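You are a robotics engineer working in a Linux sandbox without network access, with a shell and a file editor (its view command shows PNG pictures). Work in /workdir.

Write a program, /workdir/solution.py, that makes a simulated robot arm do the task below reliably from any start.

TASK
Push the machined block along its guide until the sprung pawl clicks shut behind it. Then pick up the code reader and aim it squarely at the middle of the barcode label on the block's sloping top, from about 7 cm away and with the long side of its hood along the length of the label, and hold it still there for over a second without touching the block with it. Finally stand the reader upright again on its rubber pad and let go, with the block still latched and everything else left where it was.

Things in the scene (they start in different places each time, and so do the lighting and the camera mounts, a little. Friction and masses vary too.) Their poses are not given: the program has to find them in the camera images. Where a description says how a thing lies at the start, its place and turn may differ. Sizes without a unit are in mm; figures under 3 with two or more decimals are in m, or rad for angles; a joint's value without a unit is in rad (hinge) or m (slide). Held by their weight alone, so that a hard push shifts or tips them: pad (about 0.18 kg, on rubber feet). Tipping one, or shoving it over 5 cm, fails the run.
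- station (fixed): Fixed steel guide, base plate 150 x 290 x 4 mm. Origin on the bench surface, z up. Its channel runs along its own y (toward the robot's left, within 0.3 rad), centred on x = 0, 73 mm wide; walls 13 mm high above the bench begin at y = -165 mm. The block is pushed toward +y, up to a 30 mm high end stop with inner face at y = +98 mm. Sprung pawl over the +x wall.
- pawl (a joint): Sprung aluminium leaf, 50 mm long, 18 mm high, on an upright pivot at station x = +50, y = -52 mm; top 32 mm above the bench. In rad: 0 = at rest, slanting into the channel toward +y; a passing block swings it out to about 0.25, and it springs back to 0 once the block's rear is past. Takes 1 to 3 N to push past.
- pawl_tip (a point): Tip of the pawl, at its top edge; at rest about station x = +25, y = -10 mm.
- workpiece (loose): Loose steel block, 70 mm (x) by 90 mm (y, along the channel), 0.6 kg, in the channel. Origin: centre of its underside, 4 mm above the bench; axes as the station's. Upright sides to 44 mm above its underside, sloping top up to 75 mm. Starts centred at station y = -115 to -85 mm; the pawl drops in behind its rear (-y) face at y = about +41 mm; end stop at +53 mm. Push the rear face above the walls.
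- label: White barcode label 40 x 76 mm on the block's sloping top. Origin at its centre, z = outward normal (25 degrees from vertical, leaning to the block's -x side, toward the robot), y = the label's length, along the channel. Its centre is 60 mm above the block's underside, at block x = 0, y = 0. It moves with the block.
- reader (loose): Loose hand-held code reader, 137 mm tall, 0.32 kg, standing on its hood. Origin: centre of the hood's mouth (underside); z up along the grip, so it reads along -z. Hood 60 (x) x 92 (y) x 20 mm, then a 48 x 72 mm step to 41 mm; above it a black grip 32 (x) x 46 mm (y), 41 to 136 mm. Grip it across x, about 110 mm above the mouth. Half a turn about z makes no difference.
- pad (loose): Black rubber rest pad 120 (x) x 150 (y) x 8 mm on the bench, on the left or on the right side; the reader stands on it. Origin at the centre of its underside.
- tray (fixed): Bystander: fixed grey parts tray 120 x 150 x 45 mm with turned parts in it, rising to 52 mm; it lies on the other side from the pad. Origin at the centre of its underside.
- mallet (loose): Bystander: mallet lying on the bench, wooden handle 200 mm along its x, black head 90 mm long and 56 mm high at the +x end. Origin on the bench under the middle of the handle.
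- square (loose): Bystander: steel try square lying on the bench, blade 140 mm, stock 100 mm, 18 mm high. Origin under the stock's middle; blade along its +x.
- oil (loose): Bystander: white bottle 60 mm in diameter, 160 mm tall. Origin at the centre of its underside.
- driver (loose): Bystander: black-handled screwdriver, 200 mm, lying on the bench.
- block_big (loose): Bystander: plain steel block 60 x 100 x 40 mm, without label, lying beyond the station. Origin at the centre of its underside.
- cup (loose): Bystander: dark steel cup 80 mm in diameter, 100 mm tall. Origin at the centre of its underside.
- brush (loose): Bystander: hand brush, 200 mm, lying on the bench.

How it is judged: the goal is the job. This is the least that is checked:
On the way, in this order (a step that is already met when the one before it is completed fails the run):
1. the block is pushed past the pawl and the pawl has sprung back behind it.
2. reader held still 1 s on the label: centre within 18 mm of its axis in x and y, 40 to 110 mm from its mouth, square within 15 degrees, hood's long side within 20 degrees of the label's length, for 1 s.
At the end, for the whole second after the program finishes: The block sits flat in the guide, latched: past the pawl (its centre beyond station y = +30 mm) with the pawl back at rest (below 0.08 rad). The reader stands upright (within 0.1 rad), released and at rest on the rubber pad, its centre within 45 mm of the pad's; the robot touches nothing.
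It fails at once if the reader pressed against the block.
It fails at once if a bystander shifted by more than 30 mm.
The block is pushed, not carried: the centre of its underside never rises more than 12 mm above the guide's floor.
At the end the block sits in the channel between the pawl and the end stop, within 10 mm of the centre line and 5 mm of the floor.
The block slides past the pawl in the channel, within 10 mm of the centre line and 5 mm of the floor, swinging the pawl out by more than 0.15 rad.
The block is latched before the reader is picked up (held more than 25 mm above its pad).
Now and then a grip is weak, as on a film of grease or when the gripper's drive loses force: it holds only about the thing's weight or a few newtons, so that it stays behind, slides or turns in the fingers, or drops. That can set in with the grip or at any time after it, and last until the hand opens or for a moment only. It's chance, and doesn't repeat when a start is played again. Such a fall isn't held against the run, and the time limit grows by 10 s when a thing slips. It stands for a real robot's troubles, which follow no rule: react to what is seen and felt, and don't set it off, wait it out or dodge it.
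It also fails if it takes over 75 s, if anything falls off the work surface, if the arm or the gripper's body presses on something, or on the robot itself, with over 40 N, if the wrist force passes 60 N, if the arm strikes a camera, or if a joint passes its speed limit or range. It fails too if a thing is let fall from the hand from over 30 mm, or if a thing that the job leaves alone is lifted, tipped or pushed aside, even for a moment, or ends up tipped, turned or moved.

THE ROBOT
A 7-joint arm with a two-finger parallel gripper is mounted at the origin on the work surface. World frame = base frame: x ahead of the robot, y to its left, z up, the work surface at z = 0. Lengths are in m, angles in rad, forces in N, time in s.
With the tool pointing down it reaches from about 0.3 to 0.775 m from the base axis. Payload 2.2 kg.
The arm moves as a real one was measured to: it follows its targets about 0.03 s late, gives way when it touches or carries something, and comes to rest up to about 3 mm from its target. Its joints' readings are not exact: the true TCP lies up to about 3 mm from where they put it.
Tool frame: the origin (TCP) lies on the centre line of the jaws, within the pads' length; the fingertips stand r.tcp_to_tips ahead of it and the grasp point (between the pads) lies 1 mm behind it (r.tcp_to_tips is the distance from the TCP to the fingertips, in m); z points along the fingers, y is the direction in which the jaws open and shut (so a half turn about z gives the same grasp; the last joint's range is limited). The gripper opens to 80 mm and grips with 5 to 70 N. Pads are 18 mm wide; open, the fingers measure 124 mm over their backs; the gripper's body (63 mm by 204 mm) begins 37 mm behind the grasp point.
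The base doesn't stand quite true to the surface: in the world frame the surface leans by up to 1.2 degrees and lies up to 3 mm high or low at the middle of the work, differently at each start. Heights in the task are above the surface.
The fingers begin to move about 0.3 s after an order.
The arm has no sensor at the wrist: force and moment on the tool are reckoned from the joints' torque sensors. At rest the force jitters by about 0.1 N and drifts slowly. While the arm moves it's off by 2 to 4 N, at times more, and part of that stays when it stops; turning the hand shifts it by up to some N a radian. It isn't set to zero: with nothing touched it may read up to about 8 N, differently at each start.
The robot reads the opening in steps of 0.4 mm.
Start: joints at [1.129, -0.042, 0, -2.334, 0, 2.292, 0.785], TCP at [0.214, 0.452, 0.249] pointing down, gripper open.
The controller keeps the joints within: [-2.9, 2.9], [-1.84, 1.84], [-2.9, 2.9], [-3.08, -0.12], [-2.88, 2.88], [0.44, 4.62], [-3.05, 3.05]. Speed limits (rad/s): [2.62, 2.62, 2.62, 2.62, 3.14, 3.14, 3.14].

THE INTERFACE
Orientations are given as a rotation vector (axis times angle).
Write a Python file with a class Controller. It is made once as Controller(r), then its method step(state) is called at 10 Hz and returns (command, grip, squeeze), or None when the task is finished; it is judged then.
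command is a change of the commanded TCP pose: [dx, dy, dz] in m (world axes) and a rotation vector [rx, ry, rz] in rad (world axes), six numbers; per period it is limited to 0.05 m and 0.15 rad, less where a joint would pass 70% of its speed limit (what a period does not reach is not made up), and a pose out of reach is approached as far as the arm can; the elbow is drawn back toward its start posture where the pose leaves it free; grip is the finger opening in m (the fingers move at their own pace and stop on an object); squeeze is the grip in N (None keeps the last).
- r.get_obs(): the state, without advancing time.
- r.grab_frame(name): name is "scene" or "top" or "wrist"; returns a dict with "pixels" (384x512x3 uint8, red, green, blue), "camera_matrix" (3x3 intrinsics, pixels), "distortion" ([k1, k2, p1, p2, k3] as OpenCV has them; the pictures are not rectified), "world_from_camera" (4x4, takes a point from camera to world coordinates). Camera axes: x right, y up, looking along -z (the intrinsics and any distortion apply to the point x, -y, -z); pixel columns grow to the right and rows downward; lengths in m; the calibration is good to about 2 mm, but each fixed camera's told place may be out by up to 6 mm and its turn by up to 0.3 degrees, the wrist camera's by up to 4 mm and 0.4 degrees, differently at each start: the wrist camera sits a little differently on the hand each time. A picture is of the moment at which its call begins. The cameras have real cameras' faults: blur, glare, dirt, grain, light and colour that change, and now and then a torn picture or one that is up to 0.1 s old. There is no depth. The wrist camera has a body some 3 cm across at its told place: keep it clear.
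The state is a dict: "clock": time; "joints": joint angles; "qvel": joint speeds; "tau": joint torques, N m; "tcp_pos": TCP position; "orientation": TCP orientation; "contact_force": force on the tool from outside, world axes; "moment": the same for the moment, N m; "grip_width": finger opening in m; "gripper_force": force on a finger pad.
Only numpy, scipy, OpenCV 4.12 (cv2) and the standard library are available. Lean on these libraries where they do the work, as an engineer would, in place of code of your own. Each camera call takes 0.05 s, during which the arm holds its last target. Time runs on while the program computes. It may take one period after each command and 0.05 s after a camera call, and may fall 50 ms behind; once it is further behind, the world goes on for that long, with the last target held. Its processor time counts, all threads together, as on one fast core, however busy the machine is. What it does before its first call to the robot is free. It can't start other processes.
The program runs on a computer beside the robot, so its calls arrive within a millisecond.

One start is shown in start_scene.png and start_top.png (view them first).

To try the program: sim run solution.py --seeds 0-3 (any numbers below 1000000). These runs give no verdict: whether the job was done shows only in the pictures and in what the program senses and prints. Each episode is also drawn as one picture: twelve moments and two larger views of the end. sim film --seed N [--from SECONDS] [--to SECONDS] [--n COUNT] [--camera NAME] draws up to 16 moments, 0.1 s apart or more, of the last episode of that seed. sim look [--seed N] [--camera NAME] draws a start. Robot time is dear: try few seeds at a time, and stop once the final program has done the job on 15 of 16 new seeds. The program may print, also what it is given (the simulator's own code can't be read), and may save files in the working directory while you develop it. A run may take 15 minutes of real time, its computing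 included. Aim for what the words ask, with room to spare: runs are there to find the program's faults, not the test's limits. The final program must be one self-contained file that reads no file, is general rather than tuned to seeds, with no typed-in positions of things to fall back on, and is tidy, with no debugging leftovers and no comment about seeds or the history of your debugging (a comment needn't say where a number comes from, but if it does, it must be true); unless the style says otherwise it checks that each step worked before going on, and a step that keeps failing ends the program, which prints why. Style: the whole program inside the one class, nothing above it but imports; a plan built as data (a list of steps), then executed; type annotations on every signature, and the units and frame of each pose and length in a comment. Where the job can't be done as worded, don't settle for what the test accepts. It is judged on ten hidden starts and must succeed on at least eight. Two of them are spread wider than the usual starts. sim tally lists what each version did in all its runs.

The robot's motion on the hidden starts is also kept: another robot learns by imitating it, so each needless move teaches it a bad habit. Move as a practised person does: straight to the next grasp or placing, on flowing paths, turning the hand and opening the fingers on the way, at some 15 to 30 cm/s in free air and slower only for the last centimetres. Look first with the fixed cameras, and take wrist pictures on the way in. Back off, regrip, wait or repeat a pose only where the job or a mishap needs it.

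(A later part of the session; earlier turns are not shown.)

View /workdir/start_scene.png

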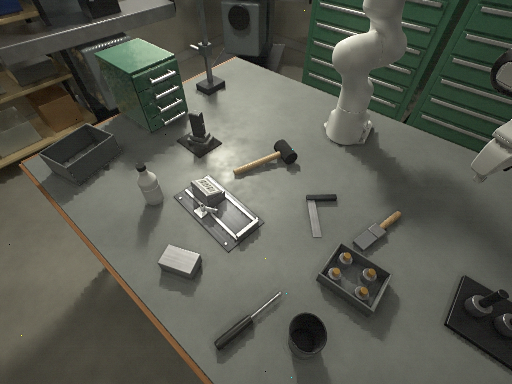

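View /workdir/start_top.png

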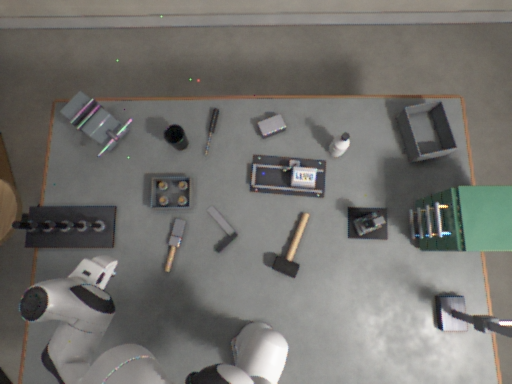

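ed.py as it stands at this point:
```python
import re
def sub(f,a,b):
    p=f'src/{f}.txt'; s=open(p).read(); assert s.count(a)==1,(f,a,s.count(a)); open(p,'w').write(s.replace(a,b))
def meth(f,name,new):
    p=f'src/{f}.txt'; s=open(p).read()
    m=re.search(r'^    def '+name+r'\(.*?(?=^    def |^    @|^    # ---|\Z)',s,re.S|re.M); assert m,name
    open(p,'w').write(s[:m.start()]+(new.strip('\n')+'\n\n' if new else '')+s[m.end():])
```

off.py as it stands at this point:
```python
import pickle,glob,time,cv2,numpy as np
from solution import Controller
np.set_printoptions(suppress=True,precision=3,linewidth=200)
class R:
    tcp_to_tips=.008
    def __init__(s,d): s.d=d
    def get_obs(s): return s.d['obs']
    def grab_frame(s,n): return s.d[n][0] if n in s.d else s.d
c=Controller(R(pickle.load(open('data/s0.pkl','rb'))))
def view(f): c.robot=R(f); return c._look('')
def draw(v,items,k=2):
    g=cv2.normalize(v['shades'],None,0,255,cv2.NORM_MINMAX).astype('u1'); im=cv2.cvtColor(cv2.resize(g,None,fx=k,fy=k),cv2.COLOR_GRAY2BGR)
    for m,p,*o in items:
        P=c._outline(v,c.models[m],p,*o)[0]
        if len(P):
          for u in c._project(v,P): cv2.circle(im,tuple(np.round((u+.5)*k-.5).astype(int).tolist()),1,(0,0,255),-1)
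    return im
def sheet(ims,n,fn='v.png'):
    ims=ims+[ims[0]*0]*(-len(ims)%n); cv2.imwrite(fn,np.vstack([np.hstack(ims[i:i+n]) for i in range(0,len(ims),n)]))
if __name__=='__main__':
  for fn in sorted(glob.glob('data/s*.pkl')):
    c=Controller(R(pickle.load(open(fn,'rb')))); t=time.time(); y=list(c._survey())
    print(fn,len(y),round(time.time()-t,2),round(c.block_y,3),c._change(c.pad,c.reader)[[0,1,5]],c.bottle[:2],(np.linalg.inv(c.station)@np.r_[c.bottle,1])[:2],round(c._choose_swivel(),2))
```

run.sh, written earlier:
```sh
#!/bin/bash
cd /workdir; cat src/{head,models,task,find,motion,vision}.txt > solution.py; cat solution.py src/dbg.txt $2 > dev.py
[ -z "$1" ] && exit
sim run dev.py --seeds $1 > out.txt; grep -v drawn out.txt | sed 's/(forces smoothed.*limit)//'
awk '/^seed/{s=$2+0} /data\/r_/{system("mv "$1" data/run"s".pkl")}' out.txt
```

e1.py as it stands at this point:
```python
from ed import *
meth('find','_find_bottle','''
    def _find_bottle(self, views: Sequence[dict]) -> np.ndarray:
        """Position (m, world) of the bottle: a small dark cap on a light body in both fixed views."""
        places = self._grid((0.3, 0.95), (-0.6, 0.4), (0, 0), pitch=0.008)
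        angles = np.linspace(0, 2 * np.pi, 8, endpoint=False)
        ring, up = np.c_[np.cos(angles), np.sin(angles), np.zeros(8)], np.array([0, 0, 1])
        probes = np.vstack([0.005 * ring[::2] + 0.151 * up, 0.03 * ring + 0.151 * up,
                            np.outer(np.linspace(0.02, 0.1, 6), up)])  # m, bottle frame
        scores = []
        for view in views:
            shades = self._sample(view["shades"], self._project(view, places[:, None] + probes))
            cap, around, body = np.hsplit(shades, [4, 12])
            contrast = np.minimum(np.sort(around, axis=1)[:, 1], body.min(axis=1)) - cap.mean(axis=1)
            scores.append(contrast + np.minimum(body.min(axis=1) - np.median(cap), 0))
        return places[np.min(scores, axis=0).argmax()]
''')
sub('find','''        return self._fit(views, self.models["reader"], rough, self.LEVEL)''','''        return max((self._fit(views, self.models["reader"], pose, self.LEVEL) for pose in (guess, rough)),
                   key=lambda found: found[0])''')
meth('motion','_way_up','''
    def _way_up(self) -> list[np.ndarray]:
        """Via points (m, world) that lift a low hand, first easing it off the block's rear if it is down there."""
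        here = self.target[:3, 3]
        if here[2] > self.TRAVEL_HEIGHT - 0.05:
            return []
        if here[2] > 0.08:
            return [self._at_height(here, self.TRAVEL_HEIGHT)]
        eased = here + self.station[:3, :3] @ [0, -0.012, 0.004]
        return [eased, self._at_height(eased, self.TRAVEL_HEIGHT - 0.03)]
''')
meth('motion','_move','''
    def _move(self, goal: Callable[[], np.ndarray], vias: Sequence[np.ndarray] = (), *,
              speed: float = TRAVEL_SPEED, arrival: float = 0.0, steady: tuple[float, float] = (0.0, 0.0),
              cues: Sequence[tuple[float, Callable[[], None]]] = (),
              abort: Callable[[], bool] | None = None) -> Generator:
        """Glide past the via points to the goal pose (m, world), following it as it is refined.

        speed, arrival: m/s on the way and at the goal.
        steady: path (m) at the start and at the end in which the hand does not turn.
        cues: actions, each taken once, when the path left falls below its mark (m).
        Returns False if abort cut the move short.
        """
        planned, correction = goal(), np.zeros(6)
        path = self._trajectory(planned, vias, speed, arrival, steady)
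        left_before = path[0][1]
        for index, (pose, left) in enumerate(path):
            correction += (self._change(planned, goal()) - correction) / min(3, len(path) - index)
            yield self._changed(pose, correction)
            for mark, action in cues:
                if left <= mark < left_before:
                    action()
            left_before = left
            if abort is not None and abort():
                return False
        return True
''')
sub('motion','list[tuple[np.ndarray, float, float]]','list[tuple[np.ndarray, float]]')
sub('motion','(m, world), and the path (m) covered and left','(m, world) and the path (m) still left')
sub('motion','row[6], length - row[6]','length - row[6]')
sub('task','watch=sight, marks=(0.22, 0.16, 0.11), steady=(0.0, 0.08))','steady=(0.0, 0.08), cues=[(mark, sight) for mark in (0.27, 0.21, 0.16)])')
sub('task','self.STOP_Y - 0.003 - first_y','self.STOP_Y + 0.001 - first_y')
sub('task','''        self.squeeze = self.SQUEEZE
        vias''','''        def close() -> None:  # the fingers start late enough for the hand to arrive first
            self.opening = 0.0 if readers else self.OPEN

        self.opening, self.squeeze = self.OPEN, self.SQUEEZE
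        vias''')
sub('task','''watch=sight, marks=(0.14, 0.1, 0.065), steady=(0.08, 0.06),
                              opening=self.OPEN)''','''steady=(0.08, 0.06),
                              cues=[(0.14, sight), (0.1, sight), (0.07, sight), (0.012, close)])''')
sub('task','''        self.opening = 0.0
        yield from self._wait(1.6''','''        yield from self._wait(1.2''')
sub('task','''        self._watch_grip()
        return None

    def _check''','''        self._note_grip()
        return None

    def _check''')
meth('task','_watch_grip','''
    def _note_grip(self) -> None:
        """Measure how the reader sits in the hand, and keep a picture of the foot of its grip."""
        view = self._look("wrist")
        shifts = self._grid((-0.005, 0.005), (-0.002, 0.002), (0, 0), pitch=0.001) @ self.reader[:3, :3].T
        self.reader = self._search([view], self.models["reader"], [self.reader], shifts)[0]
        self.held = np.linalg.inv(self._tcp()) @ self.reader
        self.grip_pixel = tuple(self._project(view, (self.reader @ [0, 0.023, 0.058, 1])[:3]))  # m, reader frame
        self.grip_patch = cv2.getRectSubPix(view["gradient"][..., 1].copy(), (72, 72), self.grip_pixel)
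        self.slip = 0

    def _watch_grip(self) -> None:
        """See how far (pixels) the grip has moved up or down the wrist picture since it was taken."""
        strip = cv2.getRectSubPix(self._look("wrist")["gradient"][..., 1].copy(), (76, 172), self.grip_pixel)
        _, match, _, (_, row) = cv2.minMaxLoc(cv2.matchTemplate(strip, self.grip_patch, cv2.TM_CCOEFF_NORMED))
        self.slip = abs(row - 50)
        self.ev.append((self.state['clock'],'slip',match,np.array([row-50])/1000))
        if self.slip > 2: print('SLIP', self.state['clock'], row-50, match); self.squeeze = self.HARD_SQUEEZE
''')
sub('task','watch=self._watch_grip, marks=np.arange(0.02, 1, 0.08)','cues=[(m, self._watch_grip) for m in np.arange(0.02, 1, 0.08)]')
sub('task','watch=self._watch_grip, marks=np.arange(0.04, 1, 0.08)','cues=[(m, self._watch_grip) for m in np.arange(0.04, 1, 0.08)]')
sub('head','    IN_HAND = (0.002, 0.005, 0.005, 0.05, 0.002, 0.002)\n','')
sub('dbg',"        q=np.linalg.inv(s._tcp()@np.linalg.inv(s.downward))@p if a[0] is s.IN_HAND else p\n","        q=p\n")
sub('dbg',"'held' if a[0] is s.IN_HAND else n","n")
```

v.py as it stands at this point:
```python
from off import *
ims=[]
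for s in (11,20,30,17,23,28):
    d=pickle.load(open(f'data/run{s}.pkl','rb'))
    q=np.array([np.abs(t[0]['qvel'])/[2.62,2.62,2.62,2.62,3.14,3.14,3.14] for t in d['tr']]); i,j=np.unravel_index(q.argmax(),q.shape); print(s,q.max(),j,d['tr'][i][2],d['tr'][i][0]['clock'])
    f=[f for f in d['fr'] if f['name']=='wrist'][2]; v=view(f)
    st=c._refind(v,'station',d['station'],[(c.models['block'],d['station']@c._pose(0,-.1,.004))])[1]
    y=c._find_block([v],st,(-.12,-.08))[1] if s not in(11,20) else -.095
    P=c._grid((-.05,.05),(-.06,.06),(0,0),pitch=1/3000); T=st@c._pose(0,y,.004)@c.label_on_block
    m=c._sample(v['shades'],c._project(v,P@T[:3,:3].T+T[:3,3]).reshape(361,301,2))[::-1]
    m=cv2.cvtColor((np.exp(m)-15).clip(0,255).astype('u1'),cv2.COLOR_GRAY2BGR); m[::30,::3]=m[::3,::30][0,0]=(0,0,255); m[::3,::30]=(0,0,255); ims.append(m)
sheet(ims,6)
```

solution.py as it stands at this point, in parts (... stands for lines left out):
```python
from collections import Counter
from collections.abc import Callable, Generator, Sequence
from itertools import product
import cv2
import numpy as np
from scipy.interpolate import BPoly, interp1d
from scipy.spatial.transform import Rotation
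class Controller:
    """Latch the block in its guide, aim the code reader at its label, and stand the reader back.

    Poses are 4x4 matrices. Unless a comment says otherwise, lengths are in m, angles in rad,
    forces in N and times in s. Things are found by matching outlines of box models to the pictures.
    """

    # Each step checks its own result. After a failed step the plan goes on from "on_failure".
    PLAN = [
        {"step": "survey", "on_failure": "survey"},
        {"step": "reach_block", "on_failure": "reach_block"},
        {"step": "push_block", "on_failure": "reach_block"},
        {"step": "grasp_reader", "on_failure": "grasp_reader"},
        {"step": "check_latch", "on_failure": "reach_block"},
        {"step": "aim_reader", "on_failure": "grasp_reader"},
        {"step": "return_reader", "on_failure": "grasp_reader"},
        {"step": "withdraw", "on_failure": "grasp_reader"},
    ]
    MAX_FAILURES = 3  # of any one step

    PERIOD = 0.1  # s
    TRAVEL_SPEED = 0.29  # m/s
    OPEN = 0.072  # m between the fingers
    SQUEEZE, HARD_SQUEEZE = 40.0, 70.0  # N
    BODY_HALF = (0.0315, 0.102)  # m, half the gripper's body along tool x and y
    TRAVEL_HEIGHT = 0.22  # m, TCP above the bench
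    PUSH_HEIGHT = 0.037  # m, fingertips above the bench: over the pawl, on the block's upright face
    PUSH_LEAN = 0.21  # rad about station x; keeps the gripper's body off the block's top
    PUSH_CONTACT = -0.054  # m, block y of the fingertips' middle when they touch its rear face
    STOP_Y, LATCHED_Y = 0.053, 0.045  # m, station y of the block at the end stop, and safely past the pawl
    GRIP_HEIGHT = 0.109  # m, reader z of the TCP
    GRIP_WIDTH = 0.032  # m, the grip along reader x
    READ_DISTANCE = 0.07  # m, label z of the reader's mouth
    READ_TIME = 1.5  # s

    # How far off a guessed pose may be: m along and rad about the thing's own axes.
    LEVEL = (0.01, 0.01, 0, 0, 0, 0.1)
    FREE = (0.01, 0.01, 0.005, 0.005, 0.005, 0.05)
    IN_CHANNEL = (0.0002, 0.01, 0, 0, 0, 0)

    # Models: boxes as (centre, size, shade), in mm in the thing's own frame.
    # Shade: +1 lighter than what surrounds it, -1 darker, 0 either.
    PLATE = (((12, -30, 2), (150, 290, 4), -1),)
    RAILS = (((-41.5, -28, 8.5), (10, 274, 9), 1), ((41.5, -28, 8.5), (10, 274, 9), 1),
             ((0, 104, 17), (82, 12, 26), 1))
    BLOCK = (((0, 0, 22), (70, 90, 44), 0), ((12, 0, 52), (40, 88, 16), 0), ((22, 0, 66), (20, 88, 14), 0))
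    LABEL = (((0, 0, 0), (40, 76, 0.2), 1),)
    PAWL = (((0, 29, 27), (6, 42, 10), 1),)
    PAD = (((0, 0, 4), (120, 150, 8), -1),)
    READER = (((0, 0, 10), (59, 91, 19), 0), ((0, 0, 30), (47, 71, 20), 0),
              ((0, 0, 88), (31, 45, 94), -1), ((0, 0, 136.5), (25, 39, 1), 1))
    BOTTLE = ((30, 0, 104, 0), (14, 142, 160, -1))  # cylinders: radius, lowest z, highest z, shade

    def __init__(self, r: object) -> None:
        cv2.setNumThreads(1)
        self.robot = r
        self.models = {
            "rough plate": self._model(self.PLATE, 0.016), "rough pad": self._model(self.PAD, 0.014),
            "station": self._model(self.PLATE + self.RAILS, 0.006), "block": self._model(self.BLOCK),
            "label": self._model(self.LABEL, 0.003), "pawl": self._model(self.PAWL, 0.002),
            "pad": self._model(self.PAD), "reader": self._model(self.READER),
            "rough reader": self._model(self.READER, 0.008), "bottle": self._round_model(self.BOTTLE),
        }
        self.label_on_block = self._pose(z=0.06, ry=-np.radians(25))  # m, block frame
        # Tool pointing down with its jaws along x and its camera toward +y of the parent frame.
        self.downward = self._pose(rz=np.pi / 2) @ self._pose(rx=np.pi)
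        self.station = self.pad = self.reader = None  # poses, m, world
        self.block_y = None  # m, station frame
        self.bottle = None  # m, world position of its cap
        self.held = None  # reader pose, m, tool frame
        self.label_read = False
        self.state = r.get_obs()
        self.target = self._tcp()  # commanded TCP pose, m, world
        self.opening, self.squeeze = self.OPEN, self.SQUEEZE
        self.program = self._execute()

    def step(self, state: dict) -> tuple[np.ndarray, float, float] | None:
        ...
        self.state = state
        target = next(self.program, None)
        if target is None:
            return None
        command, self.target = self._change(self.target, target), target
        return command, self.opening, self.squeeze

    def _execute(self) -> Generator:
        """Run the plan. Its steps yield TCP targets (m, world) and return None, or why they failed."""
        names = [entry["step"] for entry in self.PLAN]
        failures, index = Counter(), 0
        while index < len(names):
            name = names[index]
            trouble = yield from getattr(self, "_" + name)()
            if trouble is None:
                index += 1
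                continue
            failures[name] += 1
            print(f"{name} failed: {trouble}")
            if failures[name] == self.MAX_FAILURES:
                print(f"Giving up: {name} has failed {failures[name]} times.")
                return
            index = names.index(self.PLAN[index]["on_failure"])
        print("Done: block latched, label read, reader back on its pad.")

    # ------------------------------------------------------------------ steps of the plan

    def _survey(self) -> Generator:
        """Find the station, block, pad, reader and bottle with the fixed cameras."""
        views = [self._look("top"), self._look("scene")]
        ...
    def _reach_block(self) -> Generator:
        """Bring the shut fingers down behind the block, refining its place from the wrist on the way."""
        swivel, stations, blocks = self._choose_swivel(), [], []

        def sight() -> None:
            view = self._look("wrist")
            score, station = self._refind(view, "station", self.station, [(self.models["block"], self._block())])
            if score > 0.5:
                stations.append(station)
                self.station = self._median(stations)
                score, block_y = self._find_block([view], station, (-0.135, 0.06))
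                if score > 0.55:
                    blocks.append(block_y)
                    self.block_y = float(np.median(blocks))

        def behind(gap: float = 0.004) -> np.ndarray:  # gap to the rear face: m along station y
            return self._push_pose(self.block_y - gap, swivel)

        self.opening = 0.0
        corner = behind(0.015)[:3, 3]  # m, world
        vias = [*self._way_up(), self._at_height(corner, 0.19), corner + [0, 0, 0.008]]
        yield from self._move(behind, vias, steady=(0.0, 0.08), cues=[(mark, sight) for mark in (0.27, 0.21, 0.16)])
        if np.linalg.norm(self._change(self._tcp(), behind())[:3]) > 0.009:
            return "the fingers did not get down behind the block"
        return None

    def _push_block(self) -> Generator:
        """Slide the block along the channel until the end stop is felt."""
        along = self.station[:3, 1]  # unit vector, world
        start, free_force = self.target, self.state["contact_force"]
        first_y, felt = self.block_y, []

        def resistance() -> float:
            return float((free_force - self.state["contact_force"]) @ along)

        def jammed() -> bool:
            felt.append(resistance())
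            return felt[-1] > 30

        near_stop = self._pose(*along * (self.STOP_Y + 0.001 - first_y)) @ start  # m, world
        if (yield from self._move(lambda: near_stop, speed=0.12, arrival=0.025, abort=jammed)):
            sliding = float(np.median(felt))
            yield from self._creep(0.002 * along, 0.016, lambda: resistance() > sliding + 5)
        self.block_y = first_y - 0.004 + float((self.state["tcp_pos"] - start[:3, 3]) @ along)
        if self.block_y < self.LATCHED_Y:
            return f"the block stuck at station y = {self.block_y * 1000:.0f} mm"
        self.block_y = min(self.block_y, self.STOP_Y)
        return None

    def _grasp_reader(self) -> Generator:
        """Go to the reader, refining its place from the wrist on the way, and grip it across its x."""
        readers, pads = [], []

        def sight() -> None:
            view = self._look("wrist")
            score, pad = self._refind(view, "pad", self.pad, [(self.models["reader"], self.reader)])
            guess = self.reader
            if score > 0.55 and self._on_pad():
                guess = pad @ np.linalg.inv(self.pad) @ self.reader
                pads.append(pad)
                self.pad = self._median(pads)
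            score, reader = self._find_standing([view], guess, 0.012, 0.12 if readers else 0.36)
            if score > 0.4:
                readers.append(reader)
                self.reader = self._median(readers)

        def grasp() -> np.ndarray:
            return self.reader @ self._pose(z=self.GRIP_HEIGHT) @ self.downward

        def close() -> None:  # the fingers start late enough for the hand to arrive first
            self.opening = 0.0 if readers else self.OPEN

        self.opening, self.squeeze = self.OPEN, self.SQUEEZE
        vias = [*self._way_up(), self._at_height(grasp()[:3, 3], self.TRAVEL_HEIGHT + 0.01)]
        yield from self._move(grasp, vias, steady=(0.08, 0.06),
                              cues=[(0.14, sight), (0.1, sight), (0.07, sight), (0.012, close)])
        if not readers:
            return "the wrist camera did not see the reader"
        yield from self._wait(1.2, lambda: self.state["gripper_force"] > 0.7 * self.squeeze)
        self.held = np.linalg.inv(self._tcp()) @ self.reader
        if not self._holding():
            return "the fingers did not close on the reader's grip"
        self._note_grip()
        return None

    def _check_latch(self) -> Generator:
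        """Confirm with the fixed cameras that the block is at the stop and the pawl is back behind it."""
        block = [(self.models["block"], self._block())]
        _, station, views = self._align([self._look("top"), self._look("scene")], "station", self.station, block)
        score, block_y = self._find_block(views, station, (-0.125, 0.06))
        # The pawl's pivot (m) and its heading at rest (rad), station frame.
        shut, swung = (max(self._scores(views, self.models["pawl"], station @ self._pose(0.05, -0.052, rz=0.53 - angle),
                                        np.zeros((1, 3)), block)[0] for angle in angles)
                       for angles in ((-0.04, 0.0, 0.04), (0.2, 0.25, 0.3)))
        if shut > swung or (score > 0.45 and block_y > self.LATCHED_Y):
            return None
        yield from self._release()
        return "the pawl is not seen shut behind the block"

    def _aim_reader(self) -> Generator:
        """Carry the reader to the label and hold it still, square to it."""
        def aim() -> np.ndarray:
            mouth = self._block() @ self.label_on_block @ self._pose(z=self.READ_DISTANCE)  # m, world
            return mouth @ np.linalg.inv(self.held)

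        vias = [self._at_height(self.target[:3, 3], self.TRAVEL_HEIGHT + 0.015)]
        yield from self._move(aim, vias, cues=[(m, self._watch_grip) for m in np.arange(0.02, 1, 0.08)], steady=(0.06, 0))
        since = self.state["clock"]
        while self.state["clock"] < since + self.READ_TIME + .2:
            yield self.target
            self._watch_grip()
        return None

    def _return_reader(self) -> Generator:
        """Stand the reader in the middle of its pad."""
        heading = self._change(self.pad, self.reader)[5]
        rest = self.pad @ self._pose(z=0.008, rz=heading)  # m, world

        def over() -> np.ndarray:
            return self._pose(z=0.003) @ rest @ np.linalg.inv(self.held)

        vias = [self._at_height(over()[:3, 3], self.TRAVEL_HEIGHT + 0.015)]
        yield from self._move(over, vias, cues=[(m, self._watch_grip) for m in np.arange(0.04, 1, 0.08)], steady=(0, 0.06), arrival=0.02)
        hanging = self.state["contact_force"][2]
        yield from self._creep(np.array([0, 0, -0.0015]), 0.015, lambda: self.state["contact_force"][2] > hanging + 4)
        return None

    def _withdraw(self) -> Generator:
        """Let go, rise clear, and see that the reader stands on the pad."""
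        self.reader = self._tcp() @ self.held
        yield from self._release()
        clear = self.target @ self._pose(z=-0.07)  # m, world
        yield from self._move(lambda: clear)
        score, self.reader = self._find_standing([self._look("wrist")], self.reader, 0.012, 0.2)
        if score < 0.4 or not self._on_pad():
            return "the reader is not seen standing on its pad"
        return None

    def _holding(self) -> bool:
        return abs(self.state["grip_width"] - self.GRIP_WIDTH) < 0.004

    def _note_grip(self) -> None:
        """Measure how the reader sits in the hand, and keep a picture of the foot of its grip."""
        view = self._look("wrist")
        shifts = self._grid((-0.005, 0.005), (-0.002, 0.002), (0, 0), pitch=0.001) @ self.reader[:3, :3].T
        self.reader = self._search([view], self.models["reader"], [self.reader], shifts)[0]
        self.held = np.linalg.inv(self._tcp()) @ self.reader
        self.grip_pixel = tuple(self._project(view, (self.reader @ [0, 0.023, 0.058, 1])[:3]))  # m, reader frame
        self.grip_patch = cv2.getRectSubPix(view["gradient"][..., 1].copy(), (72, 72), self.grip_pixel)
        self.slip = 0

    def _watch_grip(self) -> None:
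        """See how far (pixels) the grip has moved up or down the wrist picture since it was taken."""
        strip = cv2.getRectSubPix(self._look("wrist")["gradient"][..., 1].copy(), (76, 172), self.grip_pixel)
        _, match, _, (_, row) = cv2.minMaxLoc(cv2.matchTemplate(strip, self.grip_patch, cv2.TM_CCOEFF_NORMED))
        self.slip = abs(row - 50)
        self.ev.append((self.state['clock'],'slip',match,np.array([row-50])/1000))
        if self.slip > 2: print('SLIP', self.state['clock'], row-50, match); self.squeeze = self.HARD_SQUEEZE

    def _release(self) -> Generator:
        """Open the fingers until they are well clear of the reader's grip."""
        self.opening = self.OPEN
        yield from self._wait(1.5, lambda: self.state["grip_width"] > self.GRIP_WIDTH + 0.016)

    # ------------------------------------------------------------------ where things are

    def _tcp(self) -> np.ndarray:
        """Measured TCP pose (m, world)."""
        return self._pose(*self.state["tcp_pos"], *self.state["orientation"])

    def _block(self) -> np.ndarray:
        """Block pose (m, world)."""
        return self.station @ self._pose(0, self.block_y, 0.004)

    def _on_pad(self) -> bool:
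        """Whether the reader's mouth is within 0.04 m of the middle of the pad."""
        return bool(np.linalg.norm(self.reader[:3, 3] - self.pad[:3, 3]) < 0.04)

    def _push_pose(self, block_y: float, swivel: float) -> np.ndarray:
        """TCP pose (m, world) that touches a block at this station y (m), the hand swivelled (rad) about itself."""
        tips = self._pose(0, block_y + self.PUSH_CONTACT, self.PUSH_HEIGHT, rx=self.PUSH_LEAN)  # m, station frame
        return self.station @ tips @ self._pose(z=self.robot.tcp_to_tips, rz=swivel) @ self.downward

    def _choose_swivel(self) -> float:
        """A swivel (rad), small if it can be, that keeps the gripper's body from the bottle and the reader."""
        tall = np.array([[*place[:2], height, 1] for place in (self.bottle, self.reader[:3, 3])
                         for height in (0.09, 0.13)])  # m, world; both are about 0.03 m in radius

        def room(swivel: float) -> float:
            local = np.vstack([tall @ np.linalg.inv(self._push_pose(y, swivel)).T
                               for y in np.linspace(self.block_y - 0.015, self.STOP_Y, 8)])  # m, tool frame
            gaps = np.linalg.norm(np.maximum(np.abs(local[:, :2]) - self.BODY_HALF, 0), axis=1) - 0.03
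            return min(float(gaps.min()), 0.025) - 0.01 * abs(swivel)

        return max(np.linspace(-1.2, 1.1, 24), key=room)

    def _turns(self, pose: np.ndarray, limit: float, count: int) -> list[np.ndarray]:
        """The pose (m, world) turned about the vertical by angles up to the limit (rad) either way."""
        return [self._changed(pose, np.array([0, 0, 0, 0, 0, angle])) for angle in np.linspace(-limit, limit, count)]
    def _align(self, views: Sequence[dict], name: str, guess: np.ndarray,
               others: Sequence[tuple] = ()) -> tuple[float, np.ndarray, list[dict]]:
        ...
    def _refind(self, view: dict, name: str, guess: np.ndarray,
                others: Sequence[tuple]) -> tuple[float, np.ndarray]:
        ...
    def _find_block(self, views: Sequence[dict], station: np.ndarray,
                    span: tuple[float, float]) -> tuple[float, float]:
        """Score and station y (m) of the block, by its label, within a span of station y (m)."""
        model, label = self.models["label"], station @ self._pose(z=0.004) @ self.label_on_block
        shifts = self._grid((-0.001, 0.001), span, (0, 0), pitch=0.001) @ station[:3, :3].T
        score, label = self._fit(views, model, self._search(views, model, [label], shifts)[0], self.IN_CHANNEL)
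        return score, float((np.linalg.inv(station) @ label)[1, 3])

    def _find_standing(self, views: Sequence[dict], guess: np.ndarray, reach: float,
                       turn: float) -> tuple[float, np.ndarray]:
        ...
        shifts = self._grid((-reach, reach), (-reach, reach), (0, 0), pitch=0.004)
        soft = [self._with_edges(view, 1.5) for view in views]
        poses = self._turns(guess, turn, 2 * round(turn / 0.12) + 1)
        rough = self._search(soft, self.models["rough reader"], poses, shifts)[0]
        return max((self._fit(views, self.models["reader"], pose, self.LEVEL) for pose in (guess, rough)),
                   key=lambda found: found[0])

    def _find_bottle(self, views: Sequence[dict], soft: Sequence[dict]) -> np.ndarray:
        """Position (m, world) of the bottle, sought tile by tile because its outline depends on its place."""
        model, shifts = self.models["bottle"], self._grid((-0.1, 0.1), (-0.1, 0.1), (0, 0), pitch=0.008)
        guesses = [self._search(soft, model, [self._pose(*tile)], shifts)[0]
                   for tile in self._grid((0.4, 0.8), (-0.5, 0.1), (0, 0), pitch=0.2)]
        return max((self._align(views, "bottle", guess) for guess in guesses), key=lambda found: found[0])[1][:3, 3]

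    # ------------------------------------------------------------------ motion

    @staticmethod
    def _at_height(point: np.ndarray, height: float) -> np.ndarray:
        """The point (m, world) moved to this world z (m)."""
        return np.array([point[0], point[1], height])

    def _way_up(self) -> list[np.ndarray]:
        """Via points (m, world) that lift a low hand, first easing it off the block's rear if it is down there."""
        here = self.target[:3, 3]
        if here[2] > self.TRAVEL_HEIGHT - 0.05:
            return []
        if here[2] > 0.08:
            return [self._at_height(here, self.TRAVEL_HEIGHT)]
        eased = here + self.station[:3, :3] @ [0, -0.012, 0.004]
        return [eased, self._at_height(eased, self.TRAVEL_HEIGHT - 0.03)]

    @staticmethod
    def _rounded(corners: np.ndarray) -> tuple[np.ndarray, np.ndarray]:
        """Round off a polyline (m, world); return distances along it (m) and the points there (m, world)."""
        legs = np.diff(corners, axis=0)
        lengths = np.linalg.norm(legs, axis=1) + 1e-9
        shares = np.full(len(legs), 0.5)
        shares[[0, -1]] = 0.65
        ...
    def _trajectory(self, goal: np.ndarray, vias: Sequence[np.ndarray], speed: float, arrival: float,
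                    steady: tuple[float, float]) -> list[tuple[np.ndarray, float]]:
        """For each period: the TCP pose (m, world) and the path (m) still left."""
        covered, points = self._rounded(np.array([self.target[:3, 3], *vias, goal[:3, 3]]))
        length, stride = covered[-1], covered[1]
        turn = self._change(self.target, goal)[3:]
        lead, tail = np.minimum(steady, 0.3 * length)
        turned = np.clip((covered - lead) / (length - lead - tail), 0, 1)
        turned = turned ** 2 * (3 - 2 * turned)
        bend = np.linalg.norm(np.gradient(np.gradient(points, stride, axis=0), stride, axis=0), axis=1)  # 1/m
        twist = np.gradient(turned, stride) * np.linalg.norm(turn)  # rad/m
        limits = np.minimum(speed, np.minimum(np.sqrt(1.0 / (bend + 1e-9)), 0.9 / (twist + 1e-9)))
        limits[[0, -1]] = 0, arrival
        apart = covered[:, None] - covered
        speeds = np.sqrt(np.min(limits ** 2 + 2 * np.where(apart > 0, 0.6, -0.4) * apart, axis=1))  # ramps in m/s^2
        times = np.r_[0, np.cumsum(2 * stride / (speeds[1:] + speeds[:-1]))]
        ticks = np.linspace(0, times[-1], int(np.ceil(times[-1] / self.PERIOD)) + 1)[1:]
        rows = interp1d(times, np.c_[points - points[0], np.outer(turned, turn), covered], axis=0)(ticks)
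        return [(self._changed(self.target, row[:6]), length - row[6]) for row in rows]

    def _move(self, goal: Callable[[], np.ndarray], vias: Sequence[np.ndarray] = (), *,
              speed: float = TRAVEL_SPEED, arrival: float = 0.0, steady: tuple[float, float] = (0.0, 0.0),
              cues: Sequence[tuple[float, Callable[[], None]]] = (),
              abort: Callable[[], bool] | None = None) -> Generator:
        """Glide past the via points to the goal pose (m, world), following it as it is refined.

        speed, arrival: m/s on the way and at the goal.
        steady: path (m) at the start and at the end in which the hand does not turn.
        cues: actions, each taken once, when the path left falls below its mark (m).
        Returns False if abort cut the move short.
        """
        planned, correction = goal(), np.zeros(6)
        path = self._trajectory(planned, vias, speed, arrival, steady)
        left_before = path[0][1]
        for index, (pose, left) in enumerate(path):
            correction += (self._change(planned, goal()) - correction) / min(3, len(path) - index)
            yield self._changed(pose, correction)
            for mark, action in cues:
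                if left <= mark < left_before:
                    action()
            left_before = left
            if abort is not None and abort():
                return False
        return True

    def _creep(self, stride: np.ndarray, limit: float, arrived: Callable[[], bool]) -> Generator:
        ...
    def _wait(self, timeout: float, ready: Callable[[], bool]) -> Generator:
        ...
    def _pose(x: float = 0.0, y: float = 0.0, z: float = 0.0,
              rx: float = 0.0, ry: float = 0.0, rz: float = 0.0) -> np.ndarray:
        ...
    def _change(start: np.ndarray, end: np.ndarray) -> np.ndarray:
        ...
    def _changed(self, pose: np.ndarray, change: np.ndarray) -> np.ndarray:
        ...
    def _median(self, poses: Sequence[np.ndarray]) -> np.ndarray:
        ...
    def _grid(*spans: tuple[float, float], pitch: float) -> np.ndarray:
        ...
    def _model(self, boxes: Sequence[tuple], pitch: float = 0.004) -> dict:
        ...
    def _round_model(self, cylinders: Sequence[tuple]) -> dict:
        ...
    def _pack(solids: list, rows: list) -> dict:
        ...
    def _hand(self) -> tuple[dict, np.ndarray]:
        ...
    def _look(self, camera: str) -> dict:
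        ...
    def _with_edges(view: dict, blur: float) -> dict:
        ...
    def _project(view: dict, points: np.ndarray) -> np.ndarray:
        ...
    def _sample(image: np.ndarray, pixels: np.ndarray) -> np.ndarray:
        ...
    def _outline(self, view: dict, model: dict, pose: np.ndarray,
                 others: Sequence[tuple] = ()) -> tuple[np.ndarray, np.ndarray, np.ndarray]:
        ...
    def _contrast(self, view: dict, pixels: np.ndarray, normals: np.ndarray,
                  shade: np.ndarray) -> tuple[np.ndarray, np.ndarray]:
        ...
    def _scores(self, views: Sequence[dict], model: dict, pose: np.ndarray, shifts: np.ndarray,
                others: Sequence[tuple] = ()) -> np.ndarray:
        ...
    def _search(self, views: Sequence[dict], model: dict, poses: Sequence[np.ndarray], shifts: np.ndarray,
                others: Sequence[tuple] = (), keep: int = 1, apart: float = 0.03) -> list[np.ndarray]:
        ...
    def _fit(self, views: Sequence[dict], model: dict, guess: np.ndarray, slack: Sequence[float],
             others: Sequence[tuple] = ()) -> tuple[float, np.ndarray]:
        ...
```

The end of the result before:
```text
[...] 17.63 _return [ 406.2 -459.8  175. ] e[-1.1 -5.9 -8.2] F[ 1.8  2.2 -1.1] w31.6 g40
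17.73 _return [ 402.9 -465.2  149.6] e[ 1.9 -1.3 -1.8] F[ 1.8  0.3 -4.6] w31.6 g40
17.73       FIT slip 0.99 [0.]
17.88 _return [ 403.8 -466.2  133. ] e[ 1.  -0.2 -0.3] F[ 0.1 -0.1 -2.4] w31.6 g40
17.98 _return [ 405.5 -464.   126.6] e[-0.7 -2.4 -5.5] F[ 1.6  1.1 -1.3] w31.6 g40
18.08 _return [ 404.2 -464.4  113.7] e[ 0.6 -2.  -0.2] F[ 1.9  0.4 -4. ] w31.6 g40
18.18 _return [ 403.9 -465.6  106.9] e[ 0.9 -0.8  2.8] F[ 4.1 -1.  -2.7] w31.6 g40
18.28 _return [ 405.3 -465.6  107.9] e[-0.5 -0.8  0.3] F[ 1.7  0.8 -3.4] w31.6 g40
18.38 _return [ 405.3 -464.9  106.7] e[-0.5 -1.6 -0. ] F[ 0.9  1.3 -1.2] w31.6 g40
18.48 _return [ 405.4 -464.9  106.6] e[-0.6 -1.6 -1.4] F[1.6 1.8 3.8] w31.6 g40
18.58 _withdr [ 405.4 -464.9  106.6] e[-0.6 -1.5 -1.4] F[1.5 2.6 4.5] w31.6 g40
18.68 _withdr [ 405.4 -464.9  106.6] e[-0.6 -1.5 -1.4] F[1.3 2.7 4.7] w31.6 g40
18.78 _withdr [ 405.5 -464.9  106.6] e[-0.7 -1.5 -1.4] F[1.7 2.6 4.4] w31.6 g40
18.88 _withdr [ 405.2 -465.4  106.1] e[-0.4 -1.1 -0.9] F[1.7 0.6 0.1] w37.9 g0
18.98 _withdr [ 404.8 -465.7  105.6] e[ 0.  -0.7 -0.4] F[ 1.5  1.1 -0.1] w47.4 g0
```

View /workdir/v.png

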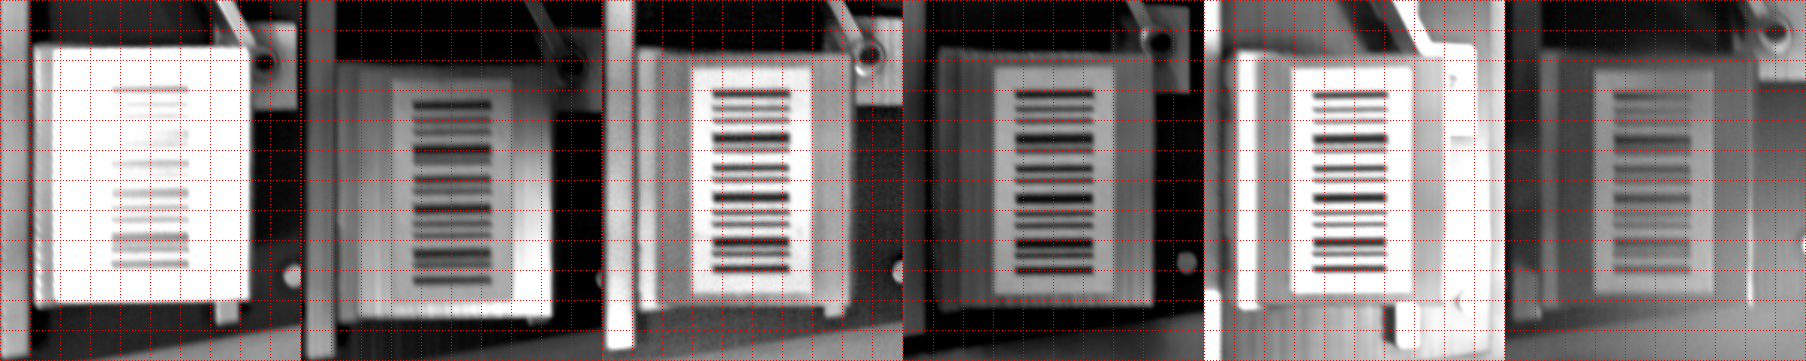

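```bash
cd /workdir; cat > e4.py <<'E'
from ed import *
import re
sub('models','LABEL = (((0, 0, 0), (40, 76, 0.2), 1),)','''LABEL = (((0, 0, 0), (64, 86, 0.2), 1), ((0, 0, 0), (40, 76, 0.2), 1),
             ((0, 0, 0), (26, 60, 0.2), -1))  # sloping top, paper, bars''')
s=open('src/head.txt').read()
a=s.index('    # Each step checks'); b=s.index('    MAX_FAIL')
s=s[:a]+'''    # Every step checks its own result. A failed step is tried again after its remedy.
    PLAN = ["survey", "reach_block", "push_block", "grasp_reader", "check_latch",
            "aim_reader", "return_reader", "withdraw"]
    REMEDIES = {
        "push_block": ["reach_block"],
        "grasp_reader": ["find_reader", "right_reader"],
        "check_latch": ["reach_block", "push_block", "grasp_reader"],
        "aim_reader": ["free_hand", "find_reader", "right_reader", "grasp_reader"],
        "return_reader": ["free_hand", "find_reader", "right_reader", "grasp_reader"],
        "withdraw": ["find_reader", "right_reader", "grasp_reader", "return_reader"],
        "right_reader": ["find_reader"],
    }
'''+s[b:]
open('src/head.txt','w').write(s)
sub('head','40.0, 70.0  # N','30.0, 70.0  # N; the second once the reader is seen to slip\n    BUMP = 25.0  # N; a change of force this large stops a move')
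sub('head','READ_TIME = 1.5  # s','SETTLE_TIME, READ_TIME = 0.25, 1.4  # s')
sub('task','        self.label_read = False\n','''        self.grip_pixel = self.grip_patch = None  # where and how the held reader shows in the wrist picture
        self.slips = 0  # pictures since the grasp in which it has shifted
''')
meth('task','_execute','''
    def _execute(self) -> Generator:
        """Run the plan. Its steps yield TCP targets (m, world) and return None, or why they failed."""
        steps, failures = list(self.PLAN), Counter()
        while steps:
            name = steps.pop(0)
            trouble = yield from getattr(self, "_" + name)()
            if trouble is None:
                continue
            failures[name] += 1
            print(f"{name} failed: {trouble}")
            if failures[name] == self.MAX_FAILURES:
                print(f"Giving up: {name} has failed {failures[name]} times.")
                yield from self._free_hand()
                return
            steps = [*self.REMEDIES.get(name, []), name, *steps]
        print("Done: block latched, reader held on the label and stood back on its pad.")
''')
sub('task','''            if score > 0.5:
                stations''','''            if score > 0.55:
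                stations''')
sub('task','''if score > 0.55:
                    blocks''','''if score > 0.4:
                    blocks''')
sub('task','''        yield from self._move(behind, vias, steady=(0.0, 0.08), cues=[(mark, sight) for mark in (0.27, 0.21, 0.16)])''','''        yield from self._move(behind, vias, steady=(0.0, 0.08), cues=[(mark, sight) for mark in (0.27, 0.21, 0.16)])''')
sub('task','''        def jammed() -> bool:
            felt.append(resistance())
            return felt[-1] > 30

''','')
sub('task','''        if (yield from self._move(lambda: near_stop, speed=0.12, arrival=0.025, abort=jammed)):
            sliding = float(np.median(felt))''','''        cues = [(mark, lambda: felt.append(resistance())) for mark in np.arange(0, 0.1, 0.01)]
        if (yield from self._move(lambda: near_stop, speed=0.12, arrival=0.025, cues=cues)):
            sliding = float(np.median(felt))''')
sub('task','first_y, felt = self.block_y, []','first_y, felt = self.block_y - self.PUSH_GAP, []')
sub('task','self.STOP_Y + 0.001 - first_y','self.STOP_Y - 0.003 - first_y')
sub('task','first_y - 0.004 + float','first_y + float')
sub('task','gap: float = 0.004','gap: float = self.PUSH_GAP')
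sub('head','    STOP_Y,','    PUSH_GAP = 0.004  # m along station y, left before the rear face on the way down\n    STOP_Y,')
sub('task','''        vias = [*self._way_up(), self._at_height(grasp()[:3, 3], self.TRAVEL_HEIGHT + 0.01)]
        yield from self._move(grasp, vias, steady=(0.08, 0.06),
                              cues=[(0.14, sight), (0.1, sight), (0.07, sight), (0.012, close)])
        if not readers:
            return "the wrist camera did not see the reader"
        yield from self._wait(1.2, lambda: self.state["gripper_force"] > 0.7 * self.squeeze)
        self.held = np.linalg.inv(self._tcp()) @ self.reader
        if not self._holding():
            return "the fingers did not close on the reader's grip"
''','''        if np.linalg.norm(self._change(self.target, grasp())[:2]) < 0.015:
            vias = []
            sight()
        else:
            vias = [*self._way_up(), self._at_height(grasp()[:3, 3], self.TRAVEL_HEIGHT + 0.01)]
        yield from self._move(grasp, vias, steady=(0.08, 0.06),
                              cues=[(0.14, sight), (0.1, sight), (0.07, sight), (0.012, close)])
        if not readers:
            return "the wrist camera did not see the reader"
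        if not (yield from self._wait(1.2, self._firm)) or abs(self.state["grip_width"] - self.GRIP_WIDTH) > 0.004:
            yield from self._release()
            return "the fingers did not close firmly on the reader's grip"
''')
sub('task','''        yield from self._release()
        return "the pawl''','''        yield from self._let_go()
        return "the pawl''')
sub('task','score > 0.45 and block_y','score > 0.35 and block_y')
meth('task','_aim_reader','''
    def _aim_reader(self) -> Generator:
        """Carry the reader to the label and hold it still, square to it."""
        mouth = self._block() @ self.label_on_block @ self._pose(z=self.READ_DISTANCE)  # m, world
        aim = mouth @ np.linalg.inv(self.held)  # TCP, m, world
        lifted = self._at_height(self.target[:3, 3], self.TRAVEL_HEIGHT + 0.015)  # m, world
        if not (yield from self._move(lambda: aim, [lifted, *self._round_bottle(lifted, aim[:3, 3])], steady=(0.06, 0),
                                      cues=self._grip_cues(), abort=self._slipped)):
            return "the reader slipped in the fingers" if self._slipped() else "the hand bumped into something"
        until = self.state["clock"] + self.SETTLE_TIME + self.READ_TIME
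        while self.state["clock"] < until:
            yield self.target
            self._watch_grip()
            if self._slipped():
                return "the reader slipped in the fingers"
        error = self._change(self._tcp() @ self.held, mouth)
        if np.linalg.norm(error[:3]) > 0.009 or np.linalg.norm(error[3:]) > 0.08:
            return "the reader came to rest off the label"
        return None
''')
meth('task','_return_reader','''
    def _return_reader(self) -> Generator:
        """Stand the reader in the middle of its pad."""
        heading = np.clip(self._change(self.pad, self.reader)[5], -0.3, 0.3)
        rest = self.pad @ self._pose(z=0.008, rz=heading)  # m, world

        def over() -> np.ndarray:  # a reader that has slipped may hang lower
            return self._pose(z=0.035 if self.slips else 0.004) @ rest @ np.linalg.inv(self.held)

        above = self._at_height(over()[:3, 3], self.TRAVEL_HEIGHT + 0.015)  # m, world
        there = np.linalg.norm((above - self.target[:3, 3])[:2]) < 0.04
        vias = [] if there else [*self._way_up(), *self._round_bottle(self.target[:3, 3], above), above]
        if not (yield from self._move(over, vias, steady=(0, 0.06), arrival=0.02, cues=self._grip_cues(),
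                                      abort=lambda: not self._holding())):
            return "the hand bumped into something" if self._holding() else "the reader slipped out of the fingers"
        self.reader = rest
        yield from self._set_down((rest @ np.linalg.inv(self.held))[2, 3])
        return None
''')
meth('task','_withdraw','''
    def _withdraw(self) -> Generator:
        """Let go, rise clear, and see that the reader stands on the pad."""
        yield from self._let_go()
        if not (self._see_standing() or self._see_standing()) or not self._on_pad():
            return "the reader is not seen standing on its pad"
        return None

    # ------------------------------------------------------------------ remedies

    def _free_hand(self) -> Generator:
        """Put the reader back if it is still in the fingers, and open them."""
        if self._holding():
            yield from self._return_reader()
        yield from self._release()
        return None

    def _find_reader(self) -> Generator:
        """Find the reader again: where it last stood, or else, standing or lying, around the hand."""
        if self._see_standing():
            return None
        below = self._at_height((self.target @ [0, 0, 0.06, 1])[:3], self.station[2, 3])  # m, world
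        lookout = self._pose(*self._at_height(self.target[:3, 3] + [0, 0.03, 0], 0.32)) @ self.downward  # m, world
        yield from self._move(lambda: lookout, self._way_up(), steady=(0.06, 0))
        wrist, block = self._look("wrist"), [(self.models["block"], self._block())]
        scene = self._align([self._look("scene")], "station", self.station, block)[2][0]
        views, soft = [wrist, scene], [self._with_edges(wrist, 2.5), self._with_edges(scene, 1.3)]
        # Reader poses (m) on a level bench: upright, on a broad side, on a narrow side.
        rests = (np.eye(4), self._pose(-0.06, 0, 0.032, ry=1.69), self._pose(0, -0.06, 0.049, rx=-1.77))
        shifts = self._grid((-0.18, 0.18), (-0.2, 0.2), (0, 0), pitch=0.008)
        guesses = [guess for rest in rests for guess in self._search(
            soft, self.models["rough reader"], self._turns(self._pose(*below) @ rest, 3.04, 30), shifts, keep=4)]
        settled = [self._fit(soft, self.models["reader"], guess, self.TUMBLED, block)[1] for guess in guesses]
        score, reader = max((self._fit(views, self.models["reader"], guess, self.TUMBLED, block) for guess in settled),
                            key=lambda found: found[0])
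        if score < 0.42:
            return "the reader is nowhere to be seen"
        self.reader = self._facing_left(reader)
        return None

    def _right_reader(self) -> Generator:
        """If the reader lies on its side, grip it aslant, swing it upright and stand it where it lay."""
        if self.reader[2, 2] > 0.9:
            return None
        # Its pose (m, world), given the quarter turns about its own z that bring y uppermost.
        quarter = max((self._pose(rz=turn * np.pi / 2) for turn in range(4)), key=lambda q: (self.reader @ q)[2, 1])
        lying = self.reader @ quarter
        hold = self._pose(z=0.113, rx=-np.pi / 4) @ self.downward  # TCP, m, in that frame
        grasp, hover = lying @ hold, self._pose(z=0.14) @ lying @ hold  # m, world
        spot = self._at_height((lying @ [0, 0, 0.085, 1])[:3], self.station[2, 3])  # m, world
        standing = self._pose(*spot, rz=np.arctan2(lying[1, 0], lying[0, 0]))  # m, world
        yield from self._move(lambda: grasp, [hover[:3, 3]], speed=0.2, steady=(0, 0.1))
        self.opening, self.squeeze = 0.0, self.HARD_SQUEEZE
        yield from self._wait(1.4, self._firm)
        over = self._pose(z=0.02) @ standing @ hold  # m, world
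        if self._holding() and (yield from self._move(
                lambda: over, [hover[:3, 3], self._at_height(over[:3, 3], 0.18)], speed=0.15, steady=(0.04, 0.02),
                abort=lambda: not self._holding())):
            yield from self._set_down(over[2, 3] - 0.02)
            self.reader = self._facing_left(standing @ quarter.T)
        yield from self._let_go()
        above = self._pose(*self._at_height(spot, self.TRAVEL_HEIGHT)) @ self.downward  # m, world
        yield from self._move(lambda: above, [self._at_height(self.target[:3, 3], self.TRAVEL_HEIGHT)], steady=(0.03, 0))
        return None if self._see_standing() else "the reader is not seen standing"

    # ------------------------------------------------------------------ handling the reader
''')
meth('task','_holding','''
    def _firm(self) -> bool:
        """Whether the fingers press with most of the force ordered."""
        return self.state["gripper_force"] > 0.7 * self.squeeze

    def _holding(self) -> bool:
        """Whether something keeps the shut fingers apart."""
        return self.opening == 0 and self.state["grip_width"] > self.GRIP_WIDTH - 0.005

    def _slipped(self) -> bool:
        """Whether the reader has shifted in the fingers or left them, or the fingers have lost their force."""
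        return self.slips >= 2 or not self._holding() or self.state["gripper_force"] < 0.3 * self.SQUEEZE
''')
sub('task','        self.slip = 0\n','        self.slips = 0\n')
meth('task','_watch_grip','''
    def _watch_grip(self) -> None:
        """Look for the reader sliding or swinging, which moves it up or down the wrist picture; tighten if so."""
        strip = cv2.getRectSubPix(self._look("wrist")["gradient"][..., 1].copy(), (76, 172), self.grip_pixel)
        matches = cv2.matchTemplate(strip, self.grip_patch, cv2.TM_CCOEFF_NORMED)
        shift = abs(cv2.minMaxLoc(matches)[3][1] - len(matches) // 2)  # pixels
        if shift >= 2:
            self.squeeze = self.HARD_SQUEEZE
        if shift >= 4:
            self.slips += 1

    def _grip_cues(self) -> list[tuple[float, Callable[[], None]]]:
        """Cues that watch the grip every 0.11 m of a carrying move."""
        return [(mark, self._watch_grip) for mark in np.arange(0.075, 1.0, 0.11)]

    def _set_down(self, height: float) -> Generator:
        """Lower the reader until it is felt to stand, at most 0.008 m past the expected TCP height (m, world)."""
        hanging = self.state["contact_force"][2]
        room = self.target[2, 3] - height
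        yield from self._creep(np.array([0, 0, -0.003 if room > 0.01 else -0.0015]), room + 0.008,
                               lambda: self.state["contact_force"][2] > hanging + 4)
''')
s=open('src/task.txt').read()+'''    def _let_go(self) -> Generator:
        """Open the fingers and draw them back past the top of the reader."""
        yield from self._release()
        clear = self.target @ self._pose(z=-0.07)  # m, world
        yield from self._move(lambda: clear)

'''
open('src/task.txt','w').write(s)
sub('head','    IN_CHANNEL','    TUMBLED = (0.01, 0.01, 0.01, 0.1, 0.1, 0.1)\n    IN_CHANNEL')
sub('find','    def _find_bottle','''    def _see_standing(self) -> bool:
        """Whether the wrist camera sees the reader standing about where it last stood; if so, note its pose."""
        if self.reader[2, 2] < 0.9:
            return False
        score, reader = self._find_standing([self._look("wrist")], self.reader, 0.016, 0.24)
        if score > 0.42:
            self.reader = reader
        return score > 0.42

    def _facing_left(self, reader: np.ndarray) -> np.ndarray:
        """Of the reader's two equivalent poses (m, world), the one with its y toward the robot's left."""
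        return reader if reader[1, 1] > 0 else reader @ self._pose(rz=np.pi)

    def _find_bottle''')
sub('motion','    @staticmethod\n    def _rounded','''    def _round_bottle(self, start: np.ndarray, end: np.ndarray) -> list[np.ndarray]:
        """A via point (m, world) if the way between two points (m, world) passes close by the bottle."""
        way = end - start
        share = (self.bottle - start)[:2] @ way[:2] / (way[:2] @ way[:2] + 1e-9)
        nearest = start + share * way
        aside = self._at_height(nearest - self.bottle, 0)
        if not 0 < share < 1 or np.linalg.norm(aside) > 0.12:
            return []
        return [nearest + aside * (0.14 / np.linalg.norm(aside) - 1)]

    @staticmethod
    def _rounded''')
sub('motion','''        Returns False if abort cut the move short.
        """
''','''        Returns False if a bump or abort cut the move short.
        """
        force, lag = self.state["contact_force"], self._change(self._tcp(), self.target)
        if np.linalg.norm(force) < 12 and (np.linalg.norm(lag[:3]) > 0.012 or np.linalg.norm(lag[3:]) > 0.04):
            self.target = self._tcp()  # the arm does not make up for commands that it had to cut short
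''')
sub('motion','left_before = path[0][1]','left_before = path[0][1] + 0.02')
sub('motion','''            yield self._changed(pose, correction)
''','''            before = self.target
            yield self._changed(pose, correction)
            if np.linalg.norm(self.state["contact_force"]) > np.linalg.norm(force) + self.BUMP:
                yield self._tcp()
                return False
''')
sub('motion','''abort():
                return False''','''abort():
                stride = self._change(before, self.target)
                for share in (0.6, 0.25):
                    yield self._changed(self.target, share * stride)
                return False''')
sub('head','a change of force','a rise in force')
sub('motion','0.9 / (twist','0.8 / (twist')
sub('dbg',"    def inject(","""    def _watch_grip(s):
        super()._watch_grip(); s.ev.append((s.state['clock'],'slip',s.squeeze,np.array([s.slips])/1000))
    def inject(""")
E
python3 e4.py; ./run.sh; OMP_NUM_THREADS=1 python3 off.py | cut -c1-32 | paste - - -
cat > v.py <<'E'
from off import *
for s in (1,2,11,12,20,30,17,23,28):
    d=pickle.load(open(f'data/run{s}.pkl','rb')); o=[]
    for f in [f for f in d['fr'] if f['name']=='wrist'][:3]:
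        v=view(f); sc,st=c._refind(v,'station',d['station'],[(c.models['block'],d['station']@c._pose(0,-.1,.004))]); o+=[*c._find_block([v],st,(-.135,.06))]
    b=[(c.models['block'],d['station']@c._pose(0,.053,.004))]
    _,st,V=c._align([view(f) for f in d['fr'] if f['name']!='wrist'][2:4],'station',d['station'],b)
    print(s,np.array(o),np.array(c._find_block(V,st,(-.125,.06))),np.array([c._scores(V,c.models['pawl'],st@c._pose(.05,-.052,rz=.53-a),np.zeros((1,3)),b)[0] for a in(-.04,0,.04,.1,.2,.25,.3)]).round(2))
E
python3 v.py
```

```text
data/s0.pkl 0 0.95 -0.108 [-0.00	data/s1.pkl 0 0.87 -0.101 [-0.00	data/s11.pkl 0 0.86 -0.09 [ 0.00
data/s12.pkl 0 0.82 -0.108 [0.00	data/s17.pkl 0 0.81 -0.103 [ 0.0	data/s2.pkl 0 0.88 -0.091 [ 0.01
data/s20.pkl 0 0.87 -0.094 [-0.0	data/s21.pkl 0 0.81 -0.085 [ 0.0	data/s23.pkl 0 0.82 -0.089 [ 0.0
data/s28.pkl 0 0.82 -0.105 [-0.0	data/s3.pkl 0 0.81 -0.101 [ 0.00	data/s30.pkl 0 0.75 -0.096 [-0.0
data/s35.pkl 0 0.8 -0.114 [-0.00	data/s39.pkl 0 0.78 -0.09 [ 0.00	data/s7.pkl 0 0.77 -0.09 [ 0.01 
1 [ 0.731 -0.103  0.767 -0.103  0.686 -0.102] [0.696 0.053] [0.55 0.58 0.59 0.54 0.34 0.29 0.23]
2 [ 0.751 -0.095  0.738 -0.094  0.666 -0.094] [0.64  0.052] [0.44 0.51 0.53 0.5  0.27 0.23 0.2 ]
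11 [ 0.524 -0.085  0.449 -0.089  0.482 -0.093] [0.477 0.055] [0.57 0.58 0.57 0.5  0.29 0.25 0.2 ]
12 [ 0.661 -0.11   0.21  -0.082  0.731 -0.109] [0.745 0.053] [0.54 0.58 0.6  0.53 0.34 0.28 0.25]
20 [ 0.565 -0.103  0.553 -0.099  0.36  -0.066] [0.564 0.055] [0.63 0.64 0.6  0.44 0.17 0.13 0.12]
30 [ 0.589 -0.1    0.692 -0.099  0.733 -0.098] [0.717 0.053] [0.58 0.59 0.57 0.46 0.23 0.19 0.18]
17 [ 0.816 -0.104  0.824 -0.103  0.836 -0.103] [0.696 0.052] [0.6  0.64 0.63 0.56 0.28 0.22 0.17]
23 [ 0.477 -0.094  0.451 -0.089  0.391 -0.085] [0.534 0.053] [0.52 0.57 0.59 0.52 0.38 0.27 0.23]
28 [ 0.582 -0.107  0.589 -0.111  0.452 -0.103] [0.559 0.053] [0.51 0.55 0.59 0.58 0.43 0.34 0.29]
```

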